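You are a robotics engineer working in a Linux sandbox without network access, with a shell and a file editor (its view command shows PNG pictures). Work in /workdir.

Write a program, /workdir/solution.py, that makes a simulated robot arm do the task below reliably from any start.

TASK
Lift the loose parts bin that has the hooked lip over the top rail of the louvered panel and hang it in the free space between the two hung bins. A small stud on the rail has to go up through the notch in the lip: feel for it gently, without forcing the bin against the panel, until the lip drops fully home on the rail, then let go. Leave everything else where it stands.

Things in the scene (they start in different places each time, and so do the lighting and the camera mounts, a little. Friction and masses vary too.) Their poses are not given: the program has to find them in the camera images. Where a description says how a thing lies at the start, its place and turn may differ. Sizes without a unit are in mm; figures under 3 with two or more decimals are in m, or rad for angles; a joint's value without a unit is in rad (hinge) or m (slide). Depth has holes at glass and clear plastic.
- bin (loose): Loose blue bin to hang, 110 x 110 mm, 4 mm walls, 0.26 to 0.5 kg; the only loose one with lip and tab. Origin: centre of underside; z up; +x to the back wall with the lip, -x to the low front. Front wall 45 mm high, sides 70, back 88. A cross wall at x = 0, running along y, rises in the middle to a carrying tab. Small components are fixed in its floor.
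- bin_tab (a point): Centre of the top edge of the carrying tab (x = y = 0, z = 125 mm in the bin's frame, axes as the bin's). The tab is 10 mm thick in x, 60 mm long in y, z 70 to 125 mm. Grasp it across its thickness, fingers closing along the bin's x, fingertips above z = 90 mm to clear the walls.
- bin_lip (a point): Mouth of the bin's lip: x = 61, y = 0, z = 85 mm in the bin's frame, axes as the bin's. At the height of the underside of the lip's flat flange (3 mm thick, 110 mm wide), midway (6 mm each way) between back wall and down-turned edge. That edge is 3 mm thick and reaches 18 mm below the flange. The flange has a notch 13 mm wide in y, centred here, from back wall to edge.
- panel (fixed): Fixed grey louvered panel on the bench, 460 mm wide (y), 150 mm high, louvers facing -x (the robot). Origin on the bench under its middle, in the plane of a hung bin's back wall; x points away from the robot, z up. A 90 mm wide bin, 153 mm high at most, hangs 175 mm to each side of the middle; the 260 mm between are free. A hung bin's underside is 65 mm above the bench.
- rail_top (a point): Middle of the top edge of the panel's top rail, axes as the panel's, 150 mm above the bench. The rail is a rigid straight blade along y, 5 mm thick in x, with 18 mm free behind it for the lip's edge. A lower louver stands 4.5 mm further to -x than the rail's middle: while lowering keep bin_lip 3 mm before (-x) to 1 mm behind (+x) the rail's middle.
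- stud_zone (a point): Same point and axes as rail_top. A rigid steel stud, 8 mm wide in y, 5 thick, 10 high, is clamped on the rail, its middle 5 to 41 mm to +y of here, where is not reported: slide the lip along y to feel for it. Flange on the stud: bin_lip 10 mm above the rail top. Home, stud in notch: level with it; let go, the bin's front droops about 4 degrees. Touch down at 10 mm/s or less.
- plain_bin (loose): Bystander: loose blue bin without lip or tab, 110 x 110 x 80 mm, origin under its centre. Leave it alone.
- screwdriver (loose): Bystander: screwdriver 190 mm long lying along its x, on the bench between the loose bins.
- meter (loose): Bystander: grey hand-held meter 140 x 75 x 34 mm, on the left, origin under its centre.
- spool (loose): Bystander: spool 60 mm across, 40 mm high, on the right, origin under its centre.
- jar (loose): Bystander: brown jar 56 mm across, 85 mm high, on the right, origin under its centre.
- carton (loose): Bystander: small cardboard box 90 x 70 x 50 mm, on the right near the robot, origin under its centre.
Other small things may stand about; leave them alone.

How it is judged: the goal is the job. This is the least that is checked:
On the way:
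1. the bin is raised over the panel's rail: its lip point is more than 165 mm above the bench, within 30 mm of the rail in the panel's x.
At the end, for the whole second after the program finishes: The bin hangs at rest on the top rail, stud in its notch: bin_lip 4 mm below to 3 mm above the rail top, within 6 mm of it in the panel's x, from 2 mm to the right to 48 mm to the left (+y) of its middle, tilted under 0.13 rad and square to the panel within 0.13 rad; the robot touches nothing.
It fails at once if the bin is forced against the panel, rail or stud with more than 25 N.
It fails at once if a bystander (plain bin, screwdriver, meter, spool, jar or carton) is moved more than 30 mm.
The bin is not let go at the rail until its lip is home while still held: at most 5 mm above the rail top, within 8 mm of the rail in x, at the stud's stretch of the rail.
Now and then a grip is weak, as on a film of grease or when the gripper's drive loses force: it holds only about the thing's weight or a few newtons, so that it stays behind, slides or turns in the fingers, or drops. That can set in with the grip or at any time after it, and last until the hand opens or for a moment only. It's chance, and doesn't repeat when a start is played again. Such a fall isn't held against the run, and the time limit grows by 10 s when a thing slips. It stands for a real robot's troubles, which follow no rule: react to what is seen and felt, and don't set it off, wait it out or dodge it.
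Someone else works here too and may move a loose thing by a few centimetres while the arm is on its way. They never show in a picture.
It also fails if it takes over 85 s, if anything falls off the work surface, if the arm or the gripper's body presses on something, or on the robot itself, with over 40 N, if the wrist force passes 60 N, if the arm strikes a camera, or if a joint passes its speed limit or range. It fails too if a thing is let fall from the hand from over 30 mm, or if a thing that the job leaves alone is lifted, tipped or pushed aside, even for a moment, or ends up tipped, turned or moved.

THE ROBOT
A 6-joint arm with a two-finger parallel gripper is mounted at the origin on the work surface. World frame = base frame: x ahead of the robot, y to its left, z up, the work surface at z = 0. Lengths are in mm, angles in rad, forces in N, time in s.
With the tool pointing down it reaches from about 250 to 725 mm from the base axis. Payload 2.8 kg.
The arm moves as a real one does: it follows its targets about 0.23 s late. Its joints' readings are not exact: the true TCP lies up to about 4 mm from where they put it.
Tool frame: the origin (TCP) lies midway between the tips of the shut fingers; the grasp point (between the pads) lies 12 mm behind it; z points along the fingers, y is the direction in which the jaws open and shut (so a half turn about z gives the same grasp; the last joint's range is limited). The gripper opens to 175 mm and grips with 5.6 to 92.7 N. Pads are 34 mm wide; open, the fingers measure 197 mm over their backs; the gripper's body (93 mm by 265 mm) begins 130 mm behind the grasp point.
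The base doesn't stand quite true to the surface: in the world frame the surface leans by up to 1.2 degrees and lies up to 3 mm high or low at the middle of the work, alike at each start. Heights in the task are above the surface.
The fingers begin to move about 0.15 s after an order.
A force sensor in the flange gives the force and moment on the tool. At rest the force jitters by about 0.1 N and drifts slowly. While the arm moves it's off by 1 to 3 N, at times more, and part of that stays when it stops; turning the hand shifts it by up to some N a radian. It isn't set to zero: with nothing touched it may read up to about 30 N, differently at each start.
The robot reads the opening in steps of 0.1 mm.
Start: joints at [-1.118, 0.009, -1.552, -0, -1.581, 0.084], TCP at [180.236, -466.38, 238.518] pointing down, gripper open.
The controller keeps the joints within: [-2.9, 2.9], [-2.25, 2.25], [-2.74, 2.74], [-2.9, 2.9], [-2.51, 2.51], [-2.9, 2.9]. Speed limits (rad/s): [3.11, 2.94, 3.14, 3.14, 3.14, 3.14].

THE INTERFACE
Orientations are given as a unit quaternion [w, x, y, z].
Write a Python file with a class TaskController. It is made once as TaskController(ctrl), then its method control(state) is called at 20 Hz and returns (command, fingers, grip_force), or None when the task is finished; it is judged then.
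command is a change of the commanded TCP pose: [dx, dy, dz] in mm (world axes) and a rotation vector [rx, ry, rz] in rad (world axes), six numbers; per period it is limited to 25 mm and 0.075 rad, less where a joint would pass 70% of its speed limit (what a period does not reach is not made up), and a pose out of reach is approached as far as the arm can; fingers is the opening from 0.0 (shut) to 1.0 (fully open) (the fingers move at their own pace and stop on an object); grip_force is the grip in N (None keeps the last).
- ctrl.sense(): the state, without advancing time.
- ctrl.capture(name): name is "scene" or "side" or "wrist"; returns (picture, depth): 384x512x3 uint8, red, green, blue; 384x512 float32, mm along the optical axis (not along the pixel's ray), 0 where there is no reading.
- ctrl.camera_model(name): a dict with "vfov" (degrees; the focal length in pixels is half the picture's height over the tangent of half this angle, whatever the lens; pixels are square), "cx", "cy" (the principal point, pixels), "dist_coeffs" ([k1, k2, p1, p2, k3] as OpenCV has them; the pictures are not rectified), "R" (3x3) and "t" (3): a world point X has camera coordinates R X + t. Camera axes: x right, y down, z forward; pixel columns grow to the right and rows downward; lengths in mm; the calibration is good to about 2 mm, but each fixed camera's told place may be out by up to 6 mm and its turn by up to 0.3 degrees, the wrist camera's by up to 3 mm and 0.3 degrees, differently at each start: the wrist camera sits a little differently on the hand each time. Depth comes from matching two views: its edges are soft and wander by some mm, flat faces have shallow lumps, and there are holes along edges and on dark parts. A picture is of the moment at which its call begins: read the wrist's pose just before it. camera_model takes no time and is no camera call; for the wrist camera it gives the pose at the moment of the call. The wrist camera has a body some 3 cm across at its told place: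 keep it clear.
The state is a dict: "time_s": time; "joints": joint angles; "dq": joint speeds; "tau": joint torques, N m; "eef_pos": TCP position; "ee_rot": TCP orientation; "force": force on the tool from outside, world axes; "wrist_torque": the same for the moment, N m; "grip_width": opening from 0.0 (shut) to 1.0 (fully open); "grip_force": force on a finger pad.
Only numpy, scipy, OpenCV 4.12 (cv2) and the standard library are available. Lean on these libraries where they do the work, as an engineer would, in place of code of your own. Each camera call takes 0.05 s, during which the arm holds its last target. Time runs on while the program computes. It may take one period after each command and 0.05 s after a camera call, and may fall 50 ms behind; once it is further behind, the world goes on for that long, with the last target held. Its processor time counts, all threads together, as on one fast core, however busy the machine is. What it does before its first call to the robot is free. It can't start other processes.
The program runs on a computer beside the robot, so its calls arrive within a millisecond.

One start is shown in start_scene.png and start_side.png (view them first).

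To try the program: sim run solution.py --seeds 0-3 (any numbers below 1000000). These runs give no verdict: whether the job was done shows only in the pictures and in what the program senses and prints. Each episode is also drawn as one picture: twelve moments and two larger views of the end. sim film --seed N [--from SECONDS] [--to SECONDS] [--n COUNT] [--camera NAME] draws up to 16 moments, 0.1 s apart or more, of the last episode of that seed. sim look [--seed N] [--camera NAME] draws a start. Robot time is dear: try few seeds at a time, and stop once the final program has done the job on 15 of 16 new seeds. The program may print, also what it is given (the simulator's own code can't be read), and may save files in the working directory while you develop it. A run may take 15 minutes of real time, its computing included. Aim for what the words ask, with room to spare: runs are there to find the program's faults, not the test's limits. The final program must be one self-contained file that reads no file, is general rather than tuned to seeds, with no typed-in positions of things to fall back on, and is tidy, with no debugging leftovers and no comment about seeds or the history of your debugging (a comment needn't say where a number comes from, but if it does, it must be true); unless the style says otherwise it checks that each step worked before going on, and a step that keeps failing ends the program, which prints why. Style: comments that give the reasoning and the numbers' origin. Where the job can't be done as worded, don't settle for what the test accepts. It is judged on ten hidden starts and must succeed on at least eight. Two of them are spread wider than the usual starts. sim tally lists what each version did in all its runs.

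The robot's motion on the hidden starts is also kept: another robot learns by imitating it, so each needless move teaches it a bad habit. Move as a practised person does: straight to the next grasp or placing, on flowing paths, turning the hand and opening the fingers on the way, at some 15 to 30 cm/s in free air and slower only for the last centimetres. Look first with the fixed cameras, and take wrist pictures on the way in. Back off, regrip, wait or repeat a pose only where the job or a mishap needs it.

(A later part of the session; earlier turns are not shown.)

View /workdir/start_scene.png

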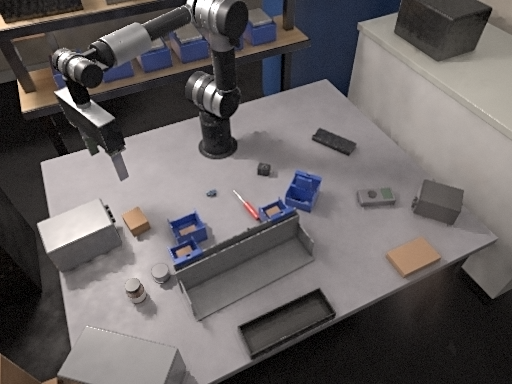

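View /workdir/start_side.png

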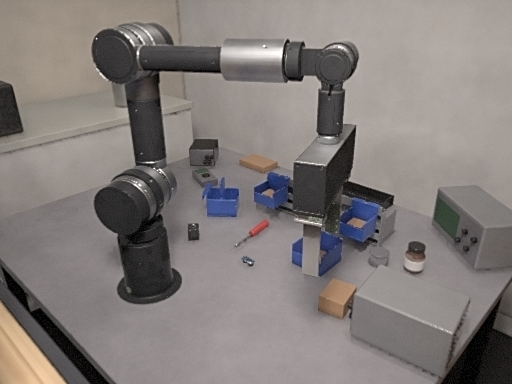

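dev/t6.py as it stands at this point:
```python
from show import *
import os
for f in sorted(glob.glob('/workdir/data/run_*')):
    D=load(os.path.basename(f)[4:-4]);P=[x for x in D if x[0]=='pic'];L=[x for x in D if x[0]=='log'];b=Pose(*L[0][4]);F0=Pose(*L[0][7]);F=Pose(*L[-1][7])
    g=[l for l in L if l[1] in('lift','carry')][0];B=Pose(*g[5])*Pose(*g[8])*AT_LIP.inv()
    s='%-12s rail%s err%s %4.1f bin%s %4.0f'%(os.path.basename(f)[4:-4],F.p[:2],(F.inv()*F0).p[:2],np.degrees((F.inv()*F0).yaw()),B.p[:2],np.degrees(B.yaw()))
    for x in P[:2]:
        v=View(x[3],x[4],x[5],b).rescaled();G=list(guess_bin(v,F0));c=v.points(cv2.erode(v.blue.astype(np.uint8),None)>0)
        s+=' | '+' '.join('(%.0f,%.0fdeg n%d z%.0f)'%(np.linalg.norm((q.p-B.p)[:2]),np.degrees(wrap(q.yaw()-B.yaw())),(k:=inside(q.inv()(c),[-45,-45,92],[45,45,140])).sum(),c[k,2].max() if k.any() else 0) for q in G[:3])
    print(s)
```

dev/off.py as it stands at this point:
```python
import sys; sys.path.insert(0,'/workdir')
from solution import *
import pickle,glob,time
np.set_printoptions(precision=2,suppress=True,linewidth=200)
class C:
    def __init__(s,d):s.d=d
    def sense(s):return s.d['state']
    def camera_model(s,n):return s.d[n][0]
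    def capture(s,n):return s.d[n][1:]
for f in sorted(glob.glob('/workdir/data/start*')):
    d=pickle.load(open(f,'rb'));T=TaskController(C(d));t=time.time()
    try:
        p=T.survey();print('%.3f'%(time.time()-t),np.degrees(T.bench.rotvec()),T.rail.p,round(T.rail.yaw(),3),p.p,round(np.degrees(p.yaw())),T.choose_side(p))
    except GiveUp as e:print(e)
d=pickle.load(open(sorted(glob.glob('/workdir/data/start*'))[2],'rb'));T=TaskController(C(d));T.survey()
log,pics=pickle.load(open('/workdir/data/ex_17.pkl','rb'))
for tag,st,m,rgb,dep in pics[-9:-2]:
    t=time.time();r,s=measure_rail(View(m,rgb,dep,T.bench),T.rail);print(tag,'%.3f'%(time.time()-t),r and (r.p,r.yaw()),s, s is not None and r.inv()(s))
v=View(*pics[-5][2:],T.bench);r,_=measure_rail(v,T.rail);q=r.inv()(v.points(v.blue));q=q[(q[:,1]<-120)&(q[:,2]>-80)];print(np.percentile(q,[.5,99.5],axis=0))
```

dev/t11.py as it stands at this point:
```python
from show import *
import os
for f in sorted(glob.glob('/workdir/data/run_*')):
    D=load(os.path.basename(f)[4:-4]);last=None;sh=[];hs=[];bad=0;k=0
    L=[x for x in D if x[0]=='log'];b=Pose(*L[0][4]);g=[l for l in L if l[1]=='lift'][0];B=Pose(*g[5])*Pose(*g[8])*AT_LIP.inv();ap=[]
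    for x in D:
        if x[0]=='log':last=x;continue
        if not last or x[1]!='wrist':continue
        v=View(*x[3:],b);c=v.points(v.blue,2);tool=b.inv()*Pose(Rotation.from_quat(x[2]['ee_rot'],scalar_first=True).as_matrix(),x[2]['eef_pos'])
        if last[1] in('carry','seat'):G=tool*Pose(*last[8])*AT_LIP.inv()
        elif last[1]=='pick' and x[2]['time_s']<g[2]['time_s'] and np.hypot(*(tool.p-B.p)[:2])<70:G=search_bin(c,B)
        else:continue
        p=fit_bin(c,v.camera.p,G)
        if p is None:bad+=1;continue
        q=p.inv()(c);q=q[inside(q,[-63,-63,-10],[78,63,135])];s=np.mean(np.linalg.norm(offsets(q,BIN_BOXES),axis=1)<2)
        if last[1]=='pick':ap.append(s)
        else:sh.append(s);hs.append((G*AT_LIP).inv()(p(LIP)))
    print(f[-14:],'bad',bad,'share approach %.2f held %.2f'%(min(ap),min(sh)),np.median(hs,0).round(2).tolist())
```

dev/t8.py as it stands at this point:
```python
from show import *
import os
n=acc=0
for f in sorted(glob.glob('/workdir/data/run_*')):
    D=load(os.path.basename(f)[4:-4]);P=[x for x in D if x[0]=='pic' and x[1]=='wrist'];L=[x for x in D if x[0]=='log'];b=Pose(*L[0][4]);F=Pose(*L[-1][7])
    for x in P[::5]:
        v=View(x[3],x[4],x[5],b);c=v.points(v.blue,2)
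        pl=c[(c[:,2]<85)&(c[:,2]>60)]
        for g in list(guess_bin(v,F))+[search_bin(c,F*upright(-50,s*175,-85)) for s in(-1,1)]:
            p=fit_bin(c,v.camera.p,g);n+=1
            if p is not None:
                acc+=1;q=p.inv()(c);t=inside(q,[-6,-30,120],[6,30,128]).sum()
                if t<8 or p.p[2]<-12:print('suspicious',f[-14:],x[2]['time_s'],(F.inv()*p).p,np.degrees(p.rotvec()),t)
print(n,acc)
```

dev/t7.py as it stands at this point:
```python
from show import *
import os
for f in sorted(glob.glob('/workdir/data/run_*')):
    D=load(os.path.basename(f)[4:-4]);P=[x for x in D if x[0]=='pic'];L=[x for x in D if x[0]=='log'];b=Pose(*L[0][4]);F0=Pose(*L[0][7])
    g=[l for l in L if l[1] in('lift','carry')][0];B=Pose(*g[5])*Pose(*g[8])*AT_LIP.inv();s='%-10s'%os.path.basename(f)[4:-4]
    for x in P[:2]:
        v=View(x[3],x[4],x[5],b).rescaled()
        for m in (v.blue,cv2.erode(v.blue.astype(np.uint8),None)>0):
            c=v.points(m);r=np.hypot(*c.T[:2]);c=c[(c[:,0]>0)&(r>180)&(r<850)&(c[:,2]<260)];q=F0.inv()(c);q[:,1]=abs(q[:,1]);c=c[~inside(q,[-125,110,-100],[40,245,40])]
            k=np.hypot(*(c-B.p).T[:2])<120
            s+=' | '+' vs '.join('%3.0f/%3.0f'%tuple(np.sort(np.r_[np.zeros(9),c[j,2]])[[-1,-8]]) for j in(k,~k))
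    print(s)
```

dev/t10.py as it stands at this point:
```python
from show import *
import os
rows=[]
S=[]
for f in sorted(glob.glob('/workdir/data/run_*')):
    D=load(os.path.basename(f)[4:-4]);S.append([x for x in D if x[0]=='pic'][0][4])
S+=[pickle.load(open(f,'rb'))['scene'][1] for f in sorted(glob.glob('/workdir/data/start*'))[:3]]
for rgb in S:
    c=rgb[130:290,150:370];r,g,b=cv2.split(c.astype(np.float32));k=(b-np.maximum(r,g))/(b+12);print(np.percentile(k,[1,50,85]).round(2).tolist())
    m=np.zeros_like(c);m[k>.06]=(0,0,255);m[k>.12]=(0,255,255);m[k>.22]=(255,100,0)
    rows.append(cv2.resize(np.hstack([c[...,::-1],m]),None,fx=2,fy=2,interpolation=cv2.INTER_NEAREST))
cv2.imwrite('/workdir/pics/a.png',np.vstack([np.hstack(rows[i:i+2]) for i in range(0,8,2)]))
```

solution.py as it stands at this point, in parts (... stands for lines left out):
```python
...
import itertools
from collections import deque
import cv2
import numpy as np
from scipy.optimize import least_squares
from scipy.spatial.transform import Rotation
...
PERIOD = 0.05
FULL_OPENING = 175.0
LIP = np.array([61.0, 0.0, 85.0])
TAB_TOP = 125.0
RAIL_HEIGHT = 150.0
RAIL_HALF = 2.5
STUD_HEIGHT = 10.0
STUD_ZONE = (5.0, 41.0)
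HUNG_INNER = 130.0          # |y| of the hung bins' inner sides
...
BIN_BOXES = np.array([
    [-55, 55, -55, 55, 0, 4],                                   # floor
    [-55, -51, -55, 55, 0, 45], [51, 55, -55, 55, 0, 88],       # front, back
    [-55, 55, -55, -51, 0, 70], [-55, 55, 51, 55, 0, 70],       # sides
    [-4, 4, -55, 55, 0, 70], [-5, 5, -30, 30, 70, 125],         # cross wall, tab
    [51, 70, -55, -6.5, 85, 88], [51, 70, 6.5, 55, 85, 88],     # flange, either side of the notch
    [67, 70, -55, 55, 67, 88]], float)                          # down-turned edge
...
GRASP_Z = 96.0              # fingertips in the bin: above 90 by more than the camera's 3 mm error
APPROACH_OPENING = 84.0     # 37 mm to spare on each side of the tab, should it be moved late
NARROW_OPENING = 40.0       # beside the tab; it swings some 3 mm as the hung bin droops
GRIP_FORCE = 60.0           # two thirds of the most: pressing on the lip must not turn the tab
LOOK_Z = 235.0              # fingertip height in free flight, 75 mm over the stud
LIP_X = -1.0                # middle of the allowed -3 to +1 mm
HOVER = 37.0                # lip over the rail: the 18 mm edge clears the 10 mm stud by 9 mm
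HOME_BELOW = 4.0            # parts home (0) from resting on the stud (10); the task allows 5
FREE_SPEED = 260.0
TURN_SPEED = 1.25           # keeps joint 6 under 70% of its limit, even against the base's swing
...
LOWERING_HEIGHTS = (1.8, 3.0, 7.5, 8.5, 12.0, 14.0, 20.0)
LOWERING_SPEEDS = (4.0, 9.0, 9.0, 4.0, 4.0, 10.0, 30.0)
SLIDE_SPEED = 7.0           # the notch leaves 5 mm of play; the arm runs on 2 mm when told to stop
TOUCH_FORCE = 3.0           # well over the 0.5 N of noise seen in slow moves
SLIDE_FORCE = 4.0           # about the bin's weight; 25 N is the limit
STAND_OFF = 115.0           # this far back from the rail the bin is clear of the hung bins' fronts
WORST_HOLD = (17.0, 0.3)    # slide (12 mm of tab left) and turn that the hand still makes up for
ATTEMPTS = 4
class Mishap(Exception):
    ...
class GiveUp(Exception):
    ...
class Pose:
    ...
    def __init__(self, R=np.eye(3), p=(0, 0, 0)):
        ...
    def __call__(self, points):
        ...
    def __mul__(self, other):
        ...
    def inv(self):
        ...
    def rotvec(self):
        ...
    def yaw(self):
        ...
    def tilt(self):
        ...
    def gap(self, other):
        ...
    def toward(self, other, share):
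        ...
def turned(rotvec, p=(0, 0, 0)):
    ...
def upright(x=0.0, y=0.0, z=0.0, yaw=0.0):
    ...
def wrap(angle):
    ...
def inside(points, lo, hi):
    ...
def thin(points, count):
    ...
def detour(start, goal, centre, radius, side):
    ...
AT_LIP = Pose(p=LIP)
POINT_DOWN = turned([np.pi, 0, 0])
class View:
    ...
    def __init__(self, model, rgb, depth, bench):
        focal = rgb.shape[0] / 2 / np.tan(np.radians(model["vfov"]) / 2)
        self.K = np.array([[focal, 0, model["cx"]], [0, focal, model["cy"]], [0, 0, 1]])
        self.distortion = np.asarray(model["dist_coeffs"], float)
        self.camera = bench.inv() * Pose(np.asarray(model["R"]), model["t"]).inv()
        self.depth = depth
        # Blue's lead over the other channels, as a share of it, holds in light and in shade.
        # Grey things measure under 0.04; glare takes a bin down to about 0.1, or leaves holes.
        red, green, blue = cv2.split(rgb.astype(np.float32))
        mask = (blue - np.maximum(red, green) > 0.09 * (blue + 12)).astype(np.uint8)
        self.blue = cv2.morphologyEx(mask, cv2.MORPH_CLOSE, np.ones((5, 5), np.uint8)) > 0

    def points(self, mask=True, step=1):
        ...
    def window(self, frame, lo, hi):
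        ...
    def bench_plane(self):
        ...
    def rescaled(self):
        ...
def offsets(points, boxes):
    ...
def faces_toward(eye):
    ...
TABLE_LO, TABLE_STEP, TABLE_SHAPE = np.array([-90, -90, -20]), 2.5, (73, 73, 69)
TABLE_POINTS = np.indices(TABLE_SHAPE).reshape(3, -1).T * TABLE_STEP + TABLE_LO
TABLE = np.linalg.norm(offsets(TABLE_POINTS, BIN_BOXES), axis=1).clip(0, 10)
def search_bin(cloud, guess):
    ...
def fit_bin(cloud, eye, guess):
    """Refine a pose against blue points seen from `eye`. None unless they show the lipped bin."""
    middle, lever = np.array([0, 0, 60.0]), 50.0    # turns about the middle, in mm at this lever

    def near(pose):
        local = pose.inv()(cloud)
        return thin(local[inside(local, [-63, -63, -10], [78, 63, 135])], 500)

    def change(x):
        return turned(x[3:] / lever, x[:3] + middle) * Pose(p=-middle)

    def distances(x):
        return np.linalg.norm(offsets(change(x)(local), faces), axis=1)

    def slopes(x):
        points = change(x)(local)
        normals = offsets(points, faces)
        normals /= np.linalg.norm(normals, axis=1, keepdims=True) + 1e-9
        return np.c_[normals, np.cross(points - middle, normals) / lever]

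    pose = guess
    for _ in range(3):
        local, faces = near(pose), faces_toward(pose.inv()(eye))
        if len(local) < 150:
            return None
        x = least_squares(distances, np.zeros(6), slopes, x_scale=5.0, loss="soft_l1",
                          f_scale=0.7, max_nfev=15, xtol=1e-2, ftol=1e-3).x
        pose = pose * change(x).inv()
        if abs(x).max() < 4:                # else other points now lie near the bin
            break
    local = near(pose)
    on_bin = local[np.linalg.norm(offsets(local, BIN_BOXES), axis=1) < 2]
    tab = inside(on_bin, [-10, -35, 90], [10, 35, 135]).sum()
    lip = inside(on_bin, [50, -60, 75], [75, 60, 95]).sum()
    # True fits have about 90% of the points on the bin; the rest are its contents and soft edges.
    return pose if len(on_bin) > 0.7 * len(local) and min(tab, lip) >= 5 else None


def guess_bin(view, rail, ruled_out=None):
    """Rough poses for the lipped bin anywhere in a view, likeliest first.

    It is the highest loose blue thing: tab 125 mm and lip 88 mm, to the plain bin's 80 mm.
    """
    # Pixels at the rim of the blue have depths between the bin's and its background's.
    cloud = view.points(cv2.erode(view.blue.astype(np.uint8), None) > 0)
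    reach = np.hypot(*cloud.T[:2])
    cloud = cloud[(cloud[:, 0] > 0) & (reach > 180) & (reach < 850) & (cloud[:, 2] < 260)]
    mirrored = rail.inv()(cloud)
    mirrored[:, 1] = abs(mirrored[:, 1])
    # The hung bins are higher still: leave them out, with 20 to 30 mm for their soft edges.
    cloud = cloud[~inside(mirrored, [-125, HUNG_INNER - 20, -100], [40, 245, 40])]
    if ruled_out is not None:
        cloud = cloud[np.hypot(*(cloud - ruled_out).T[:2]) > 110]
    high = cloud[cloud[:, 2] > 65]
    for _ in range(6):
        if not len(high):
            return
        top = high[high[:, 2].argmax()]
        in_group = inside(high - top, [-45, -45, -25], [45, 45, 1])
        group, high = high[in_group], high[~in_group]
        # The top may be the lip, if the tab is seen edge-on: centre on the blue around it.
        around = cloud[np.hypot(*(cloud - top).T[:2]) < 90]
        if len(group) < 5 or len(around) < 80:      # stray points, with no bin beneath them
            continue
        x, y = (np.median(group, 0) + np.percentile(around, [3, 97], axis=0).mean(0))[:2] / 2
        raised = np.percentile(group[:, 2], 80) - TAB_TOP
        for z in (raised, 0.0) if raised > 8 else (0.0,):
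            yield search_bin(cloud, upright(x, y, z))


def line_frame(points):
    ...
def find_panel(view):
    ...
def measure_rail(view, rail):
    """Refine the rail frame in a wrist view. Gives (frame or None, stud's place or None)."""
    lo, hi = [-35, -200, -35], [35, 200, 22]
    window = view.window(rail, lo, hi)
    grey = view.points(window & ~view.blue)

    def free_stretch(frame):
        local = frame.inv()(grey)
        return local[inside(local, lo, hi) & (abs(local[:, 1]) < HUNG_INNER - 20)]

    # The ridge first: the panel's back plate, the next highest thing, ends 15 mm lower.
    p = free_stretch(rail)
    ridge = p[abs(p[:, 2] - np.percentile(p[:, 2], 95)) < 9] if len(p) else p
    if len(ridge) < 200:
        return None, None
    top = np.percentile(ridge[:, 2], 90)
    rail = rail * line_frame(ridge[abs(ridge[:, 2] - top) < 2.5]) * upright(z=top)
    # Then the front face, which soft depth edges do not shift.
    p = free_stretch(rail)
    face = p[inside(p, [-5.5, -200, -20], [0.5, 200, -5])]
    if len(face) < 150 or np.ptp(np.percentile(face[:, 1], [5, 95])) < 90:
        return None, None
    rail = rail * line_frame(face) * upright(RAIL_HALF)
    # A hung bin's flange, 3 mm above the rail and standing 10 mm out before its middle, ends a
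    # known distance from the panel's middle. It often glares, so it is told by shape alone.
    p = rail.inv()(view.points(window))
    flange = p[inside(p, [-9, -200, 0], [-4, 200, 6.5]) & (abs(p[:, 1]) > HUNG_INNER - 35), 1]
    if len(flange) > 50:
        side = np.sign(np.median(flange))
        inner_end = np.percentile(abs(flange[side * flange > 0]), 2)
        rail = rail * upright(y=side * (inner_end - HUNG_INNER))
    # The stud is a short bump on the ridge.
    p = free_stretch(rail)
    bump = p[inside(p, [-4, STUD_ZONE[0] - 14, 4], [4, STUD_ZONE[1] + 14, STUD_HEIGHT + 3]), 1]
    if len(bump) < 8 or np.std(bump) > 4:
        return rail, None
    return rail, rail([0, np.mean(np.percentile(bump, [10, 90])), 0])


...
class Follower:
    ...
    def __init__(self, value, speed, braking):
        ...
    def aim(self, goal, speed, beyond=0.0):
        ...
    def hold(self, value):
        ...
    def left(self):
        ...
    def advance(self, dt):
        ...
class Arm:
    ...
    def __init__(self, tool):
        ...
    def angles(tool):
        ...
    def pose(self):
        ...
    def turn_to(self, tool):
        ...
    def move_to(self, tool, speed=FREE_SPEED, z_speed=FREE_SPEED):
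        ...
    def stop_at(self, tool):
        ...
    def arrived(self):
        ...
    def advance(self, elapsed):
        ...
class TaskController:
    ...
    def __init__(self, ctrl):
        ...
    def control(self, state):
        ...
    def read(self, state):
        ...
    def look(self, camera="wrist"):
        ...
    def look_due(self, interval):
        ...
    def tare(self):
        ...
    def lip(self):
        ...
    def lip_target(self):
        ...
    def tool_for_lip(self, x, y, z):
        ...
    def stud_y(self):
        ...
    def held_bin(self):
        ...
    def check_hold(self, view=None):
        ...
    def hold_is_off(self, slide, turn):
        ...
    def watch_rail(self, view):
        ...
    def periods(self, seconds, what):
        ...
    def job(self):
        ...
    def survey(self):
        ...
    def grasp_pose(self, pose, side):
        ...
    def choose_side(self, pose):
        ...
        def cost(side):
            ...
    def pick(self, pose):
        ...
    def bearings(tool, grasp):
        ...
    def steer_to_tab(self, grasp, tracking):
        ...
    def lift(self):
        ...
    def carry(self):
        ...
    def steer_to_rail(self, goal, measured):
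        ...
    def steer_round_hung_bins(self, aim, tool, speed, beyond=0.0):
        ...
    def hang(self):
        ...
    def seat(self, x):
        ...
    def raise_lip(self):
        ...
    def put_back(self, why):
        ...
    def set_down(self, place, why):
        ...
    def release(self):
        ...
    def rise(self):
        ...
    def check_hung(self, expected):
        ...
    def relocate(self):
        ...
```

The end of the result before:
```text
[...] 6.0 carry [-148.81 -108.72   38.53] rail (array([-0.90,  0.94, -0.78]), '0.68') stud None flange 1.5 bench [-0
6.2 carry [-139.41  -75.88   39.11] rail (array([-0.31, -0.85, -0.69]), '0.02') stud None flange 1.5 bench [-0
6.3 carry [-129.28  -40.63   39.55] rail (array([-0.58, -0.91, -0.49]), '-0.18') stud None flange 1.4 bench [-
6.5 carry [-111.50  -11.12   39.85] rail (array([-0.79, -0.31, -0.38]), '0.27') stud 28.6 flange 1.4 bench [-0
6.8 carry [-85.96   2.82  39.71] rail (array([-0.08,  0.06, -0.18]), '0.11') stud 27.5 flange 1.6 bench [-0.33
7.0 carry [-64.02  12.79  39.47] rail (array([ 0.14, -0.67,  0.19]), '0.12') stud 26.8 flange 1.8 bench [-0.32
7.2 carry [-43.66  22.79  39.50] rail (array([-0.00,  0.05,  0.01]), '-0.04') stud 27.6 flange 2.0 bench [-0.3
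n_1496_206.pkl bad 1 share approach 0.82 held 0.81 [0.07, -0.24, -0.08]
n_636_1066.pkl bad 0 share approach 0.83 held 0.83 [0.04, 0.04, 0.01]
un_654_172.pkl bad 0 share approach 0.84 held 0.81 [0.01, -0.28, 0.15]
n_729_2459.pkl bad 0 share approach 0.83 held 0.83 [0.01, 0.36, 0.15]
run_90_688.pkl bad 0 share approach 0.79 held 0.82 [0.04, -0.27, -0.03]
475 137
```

```bash
cd /workdir; python3 - <<'E'
s=open('solution.py').read()
def rep(a,b):
    global s
    assert s.count(a)==1,a
    s=s.replace(a,b)
rep("""        self.blue = cv2.morphologyEx(mask, cv2.MORPH_CLOSE, np.ones((5, 5), np.uint8)) > 0
""","""        mask = cv2.morphologyEx(cv2.medianBlur(mask, 3), cv2.MORPH_CLOSE, np.ones((5, 5), np.uint8))
        # Pixels at the rim of the blue have depths between the bin's and its background's.
        self.blue, self.not_blue = cv2.erode(mask, None) > 0, mask == 0
""")
rep("""    # Pixels at the rim of the blue have depths between the bin's and its background's.
    cloud = view.points(cv2.erode(view.blue.astype(np.uint8), None) > 0)
""","""    cloud = view.points(view.blue)
""")
rep("window & ~view.blue","window & view.not_blue")
rep("""    for _ in range(6):
        if not len(high):
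            return
        top =""","""    tries = 6
    while len(high) and tries:
        top =""")
rep("""            continue
        x, y = (np""","""            continue
        tries -= 1
        x, y = (np""")
rep("True fits have about 90% of the points","True fits have over 80% of the points")
rep("len(on_bin) > 0.7 *","len(on_bin) > 0.65 *")
open('solution.py','w').write(s)
E
cd dev; sed -i 's/for m in (v.blue,cv2.erode(v.blue.astype(np.uint8),None)>0)/for m in (v.blue,)/; s/^            k=np.hypot(\*(c-B.p).T\[:2\])<120/            k=np.hypot(*(c-B.p).T[:2])<120;o=c[~k];s+=str(F0.inv()(o[o[:,2].argmax()]).round())/' t7.py; python3 t7.py; python3 t6.py | cut -c1-200; python3 off.py 2>&1| head -6;python3 t11.py; python3 t8.py
```

```text
1496_206  [-256.0  267.0  -77.0] | 115/110 vs  73/ 70[-473.0 -408.0   60.0] | 230/136 vs 210/114
636_1066  [-162.0  241.0  -85.0] | 122/120 vs  65/ 62[-305.0 -414.0   96.0] | 132/117 vs 246/192
654_172   [ -4.0 110.0  -7.0] | 117/110 vs 143/ 72[-364.0 -564.0  104.0] | 135/119 vs 254/199
729_2459  [-132.0  166.0  -74.0] | 105/ 99 vs  76/ 69[-243.0 -446.0   31.0] | 156/111 vs 181/135
90_688    [-177.0  232.0  -74.0] | 121/118 vs  76/ 73[-48.0 245.0 -44.0] | 123/120 vs 106/ 69
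1496_206     rail[701.3 -49.9] err[ 9.3 -1.0] -0.3 bin[ 398.0 -354.5]   53 | (9,-3deg n49 z115) (8,-3deg n49 z115) (11,-3deg n49 z115) | (10,7deg n0 z0) (4,7deg n180 z134) (5,-3deg n181 z134)
636_1066     rail[ 604.0    5.3] err[ 12.2   6.2] -0.6 bin[ 517.6 -319.6]   46 | (24,4deg n70 z122) (24,4deg n70 z122) (20,4deg n70 z122) | (34,4deg n119 z127) (30,4deg n121 z127) (32,4deg n121 z127)
654_172      rail[ 602.8  104.9] err[ 8.6  0.6] -0.2 bin[ 518.3 -274.4]   95 | (13,-5deg n44 z117) (11,5deg n44 z117) (12,-5deg n44 z117) | (17,-175deg n10 z135) (22,-175deg n12 z135) (20,5deg n11 z13
729_2459     rail[ 630.3  135.1] err[ 6.5 -2.3] -0.7 bin[ 507.0 -232.0]   77 | (10,3deg n15 z105) (6,3deg n15 z105) (11,3deg n15 z105) | (3,-7deg n1 z93) (4,-7deg n0 z0) (56,73deg n1 z93)
90_688       rail[645.6  -8.8] err[-1.2 13.9] -0.7 bin[ 486.7 -369.9]  -14 | (20,4deg n111 z121) (20,4deg n111 z121) (22,4deg n111 z121) | (28,4deg n151 z123) (27,4deg n151 z123) (29,4deg n150 z123)
0.063 [-0.38 -0.93  0.  ] [645.18 -44.33 150.  ] 0.027 [358.69 304.86   0.  ] -50 1
0.059 [-0.16 -0.74  0.  ] [685.78 -32.98 150.  ] -0.162 [413.61 197.2    0.  ] 80 -1
0.059 [-0.2  -0.87  0.  ] [691.81  61.5  150.  ] 0.144 [ 408.02 -346.36    0.  ] 30 -1
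0.061 [-0.17 -0.9  -0.  ] [568.21  26.53 150.  ] -0.124 [ 532.77 -324.58    0.  ] 70 -1
0.060 [-0.22 -0.84 -0.  ] [686.2  -33.43 150.  ] -0.062 [465.54 146.63   0.  ] -30 -1
0.061 [-0.18 -0.81  0.  ] [674.02  58.14 150.  ] -0.123 [448.65 404.82   0.  ] 50 -1
n_1496_206.pkl bad 1 share approach 0.85 held 0.83 [0.06, 0.0, -0.05]
n_636_1066.pkl bad 0 share approach 0.86 held 0.86 [0.03, -0.01, -0.02]
un_654_172.pkl bad 0 share approach 0.86 held 0.82 [-0.01, -0.23, 0.13]
n_729_2459.pkl bad 0 share approach 0.87 held 0.85 [-0.1, 0.8, 0.09]
run_90_688.pkl bad 0 share approach 0.84 held 0.86 [-0.01, -0.44, -0.02]
suspicious n_1496_206.pkl 3.8 [-289.5 -316.2  -52.5] [-5.8  2.1 51.4] 3
517 155
```

```bash
cd /workdir; python3 - <<'E'
s=open('solution.py').read()
a="[-125, HUNG_INNER - 20, -100], [40, 245, 40]"
assert a in s
s=s.replace(a,"[-125, HUNG_INNER - 30, -100], [40, 250, 40]").replace("with 20 to 30 mm for their soft edges","with 30 mm for their soft edges")
open('solution.py','w').write(s)
E
awk 'length>100{print FNR}' solution.py; sim run solution.py --seeds 300-307 | grep -v -e printed: -e drawn; sim run solution.py --seeds 308-315 | grep -v -e printed: -e drawn
```

```text
seed 300: ran (16.07 s, 0.07 s of it while the program computed)
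  peaks (forces smoothed over 0.04 s; joint_speed as a share of its limit): {'wrist_N': 5.66, 'joint_speed': 0.52}; upsets: ['bin was moved 15 mm at 4.0 s']
    14.7 s: the bin hangs on the rail, lip at x -1.3, y 32.0, z -0.9 mm, tilt 0.06 rad
seed 301: ran (14.65 s, 0.05 s of it while the program computed)
  peaks (forces smoothed over 0.04 s; joint_speed as a share of its limit): {'wrist_N': 5.68, 'joint_speed': 0.25}; upsets: ['bin was moved 23 mm at 2.8 s']
    13.3 s: the bin hangs on the rail, lip at x -2.8, y 38.9, z -1.0 mm, tilt 0.06 rad
seed 302: ran (14.55 s)
  peaks (forces smoothed over 0.04 s; joint_speed as a share of its limit): {'wrist_N': 6.54, 'joint_speed': 0.55}; upsets: ['bin was moved 35 mm at 1.0 s']
    13.2 s: the bin hangs on the rail, lip at x -2.4, y 11.9, z -0.4 mm, tilt 0.05 rad
seed 303: ran (14.75 s)
  peaks (forces smoothed over 0.04 s; joint_speed as a share of its limit): {'wrist_N': 6.05, 'joint_speed': 0.5}
    13.4 s: the bin hangs on the rail, lip at x -2.1, y 33.5, z -0.9 mm, tilt 0.05 rad
seed 304: ran (12.67 s, 0.07 s of it while the program computed)
  peaks (forces smoothed over 0.04 s; joint_speed as a share of its limit): {'wrist_N': 5.95, 'joint_speed': 0.57}
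    11.3 s: the bin hangs on the rail, lip at x -4.0, y 14.2, z -0.2 mm, tilt 0.06 rad
seed 305: ran (16.05 s)
  peaks (forces smoothed over 0.04 s; joint_speed as a share of its limit): {'wrist_N': 6.88, 'joint_speed': 0.52}; upsets: ['bin was moved 32 mm at 3.2 s']
    14.7 s: the bin hangs on the rail, lip at x -2.1, y 7.7, z -0.2 mm, tilt 0.06 rad
seed 306: ran (15.12 s, 0.07 s of it while the program computed)
  peaks (forces smoothed over 0.04 s; joint_speed as a share of its limit): {'wrist_N': 5.1, 'joint_speed': 0.62}; upsets: ['bin was moved 31 mm at 2.8 s']
    13.8 s: the bin hangs on the rail, lip at x -1.9, y 38.1, z -1.1 mm, tilt 0.06 rad
seed 307: ran (16.46 s, 0.06 s of it while the program computed)
  peaks (forces smoothed over 0.04 s; joint_speed as a share of its limit): {'wrist_N': 5.87, 'joint_speed': 0.55}
    15.1 s: the bin hangs on the rail, lip at x -2.6, y 11.5, z -1.1 mm, tilt 0.05 rad
8 run
seed 308: ran (14.1 s, 0.05 s of it while the program computed)
  peaks (forces smoothed over 0.04 s; joint_speed as a share of its limit): {'wrist_N': 5.96, 'joint_speed': 0.31}; upsets: ['bin was moved 21 mm at 1.2 s']
    12.8 s: the bin hangs on the rail, lip at x -2.6, y 12.8, z -0.6 mm, tilt 0.05 rad
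seed 309: ran (13.25 s, 0.05 s of it while the program computed)
  peaks (forces smoothed over 0.04 s; joint_speed as a share of its limit): {'wrist_N': 7.04, 'joint_speed': 0.44}
    11.9 s: the bin hangs on the rail, lip at x -3.3, y 14.6, z -0.5 mm, tilt 0.06 rad
seed 310: ran (15.46 s, 0.06 s of it while the program computed)
  peaks (forces smoothed over 0.04 s; joint_speed as a share of its limit): {'wrist_N': 5.1, 'joint_speed': 0.25}
    14.1 s: the bin hangs on the rail, lip at x -3.4, y 14.7, z -0.5 mm, tilt 0.05 rad
seed 311: ran (15.69 s, 0.09 s of it while the program computed)
  peaks (forces smoothed over 0.04 s; joint_speed as a share of its limit): {'wrist_N': 6.21, 'joint_speed': 0.34}
    14.3 s: the bin hangs on the rail, lip at x -2.9, y 8.6, z -0.6 mm, tilt 0.06 rad
seed 312: ran (14.0 s, 0.05 s of it while the program computed)
  peaks (forces smoothed over 0.04 s; joint_speed as a share of its limit): {'wrist_N': 6.32, 'joint_speed': 0.23}; upsets: ['bin was moved 31 mm at 1.7 s']
    12.7 s: the bin hangs on the rail, lip at x -1.5, y 25.5, z -0.9 mm, tilt 0.05 rad
seed 313: ran (14.1 s)
  peaks (forces smoothed over 0.04 s; joint_speed as a share of its limit): {'wrist_N': 6.98, 'joint_speed': 0.33}; upsets: ['bin was moved 16 mm at 2.7 s']
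    12.8 s: the bin hangs on the rail, lip at x -3.2, y 27.7, z -0.5 mm, tilt 0.06 rad
seed 314: ran (15.6 s, 0.05 s of it while the program computed)
  peaks (forces smoothed over 0.04 s; joint_speed as a share of its limit): {'wrist_N': 5.05, 'joint_speed': 0.53}; upsets: ['bin was moved 18 mm at 3.5 s']
    14.2 s: the bin hangs on the rail, lip at x -1.8, y 10.6, z -0.1 mm, tilt 0.06 rad
seed 315: ran (13.45 s)
  peaks (forces smoothed over 0.04 s; joint_speed as a share of its limit): {'wrist_N': 7.83, 'joint_speed': 0.24}
    12.1 s: the bin hangs on the rail, lip at x -3.5, y 42.8, z -0.4 mm, tilt 0.06 rad
8 run
```

```bash
cd /workdir; python3 - <<'E'
import cv2,glob,numpy as np
ims=[]
for s in range(300,316):
    im=cv2.imread(glob.glob('pics/film_*_%d.png'%s)[0])[675+130:675+320,190:410]
    im=cv2.resize(im,None,fx=2,fy=2,interpolation=cv2.INTER_CUBIC);cv2.putText(im,str(s),(5,25),0,.8,(0,255,255),2);ims.append(im)
cv2.imwrite('pics/a.png',np.vstack([np.hstack(ims[i:i+4]) for i in range(0,16,4)]))
E
sim tally | tail -25; grep -n -i -e seed -e 'open(' -e pickle solution.py
```

View /workdir/pics/a.png

```text
versions 1-6: 19 runs
version 7, dev/logged.py: 2 runs, on seeds 11-12; peak wrist force 8 N, highest fall 57 mm, largest shift of a thing to be left alone 86 mm
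version 8, dev/logged.py: 1 runs, on seeds 13; peak wrist force 7 N, highest fall 18 mm, largest shift of a thing to be left alone 0 mm
version 9, dev/logged.py: 1 runs, on seeds 14; peak wrist force 10 N, highest fall 6 mm, largest shift of a thing to be left alone 0 mm
version 10, dev/logged.py: 1 runs, on seeds 15; peak wrist force 7 N, highest fall 0 mm, largest shift of a thing to be left alone 0 mm
version 11, dev/logged.py: 1 runs, on seeds 2; peak wrist force 7 N, highest fall 0 mm, largest shift of a thing to be left alone 0 mm
version 12, solution.py: 8 runs, on seeds 100-107; peak wrist force 7 N, highest fall 0 mm, largest shift of a thing to be left alone 0 mm
version 13, dev/logged.py: 1 runs, on seeds 16; peak wrist force 12 N, highest fall 22 mm, largest shift of a thing to be left alone 0 mm
version 14, dev/logged.py: 1 runs, on seeds 17; peak wrist force 7 N, highest fall 48 mm, largest shift of a thing to be left alone 23 mm
version 15, dev/logged.py: 1 runs, on seeds 18; peak wrist force 7 N, highest fall 0 mm, largest shift of a thing to be left alone 0 mm
version 16, solution.py: 8 runs, on seeds 200-207; peak wrist force 7 N, highest fall 0 mm, largest shift of a thing to be left alone 0 mm
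version 17, dev/logged.py: 2 runs, on seeds 200,207; peak wrist force 7 N, highest fall 0 mm, largest shift of a thing to be left alone 0 mm
version 18, solution.py as it stands: 16 runs, on seeds 300-315; peak wrist force 8 N, highest fall 0 mm, largest shift of a thing to be left alone 0 mm
```

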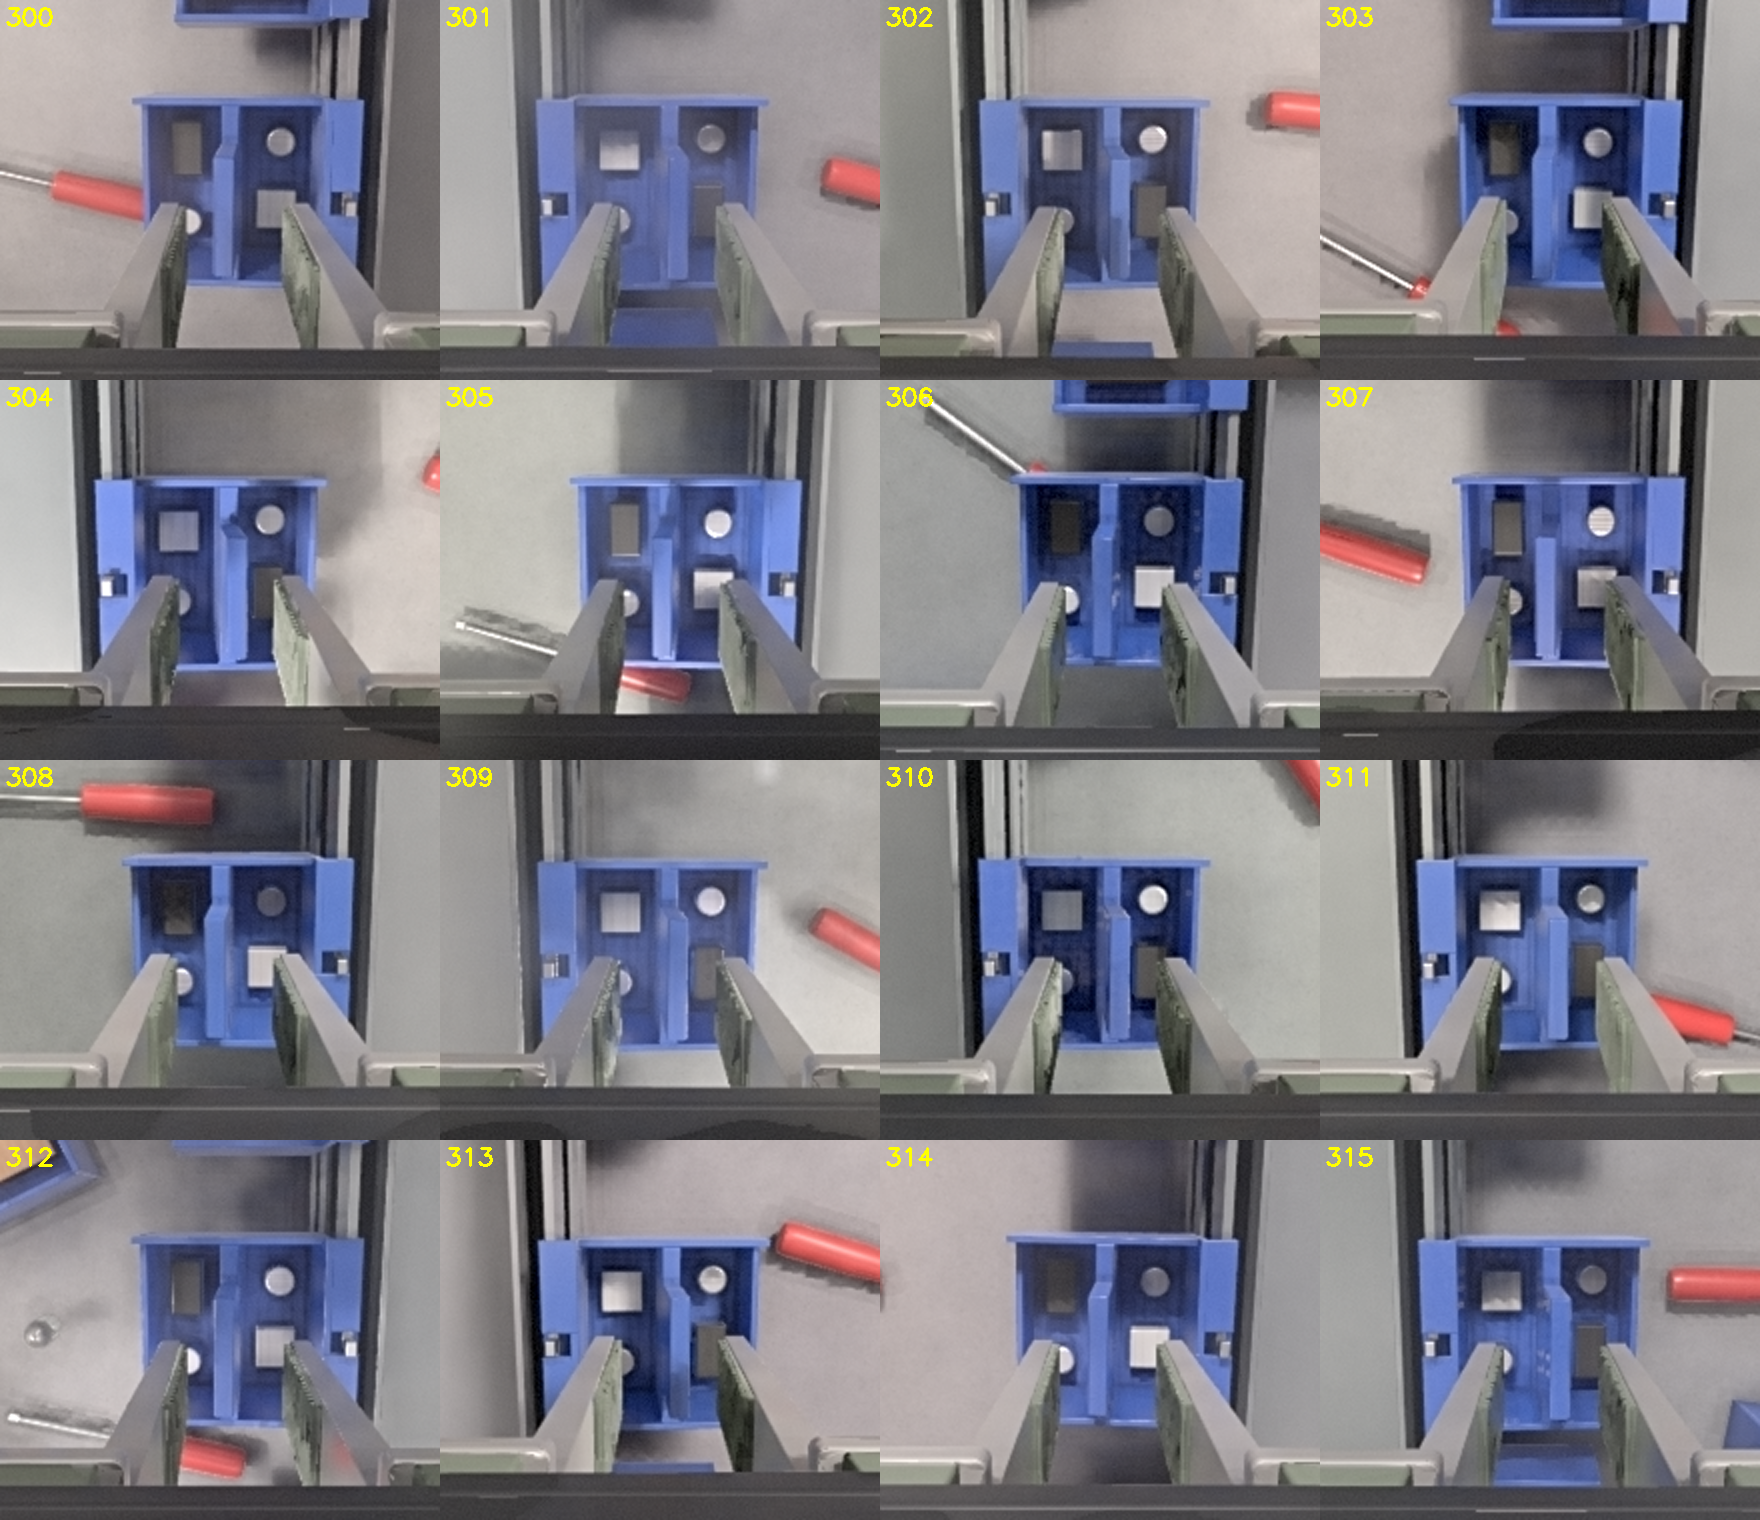

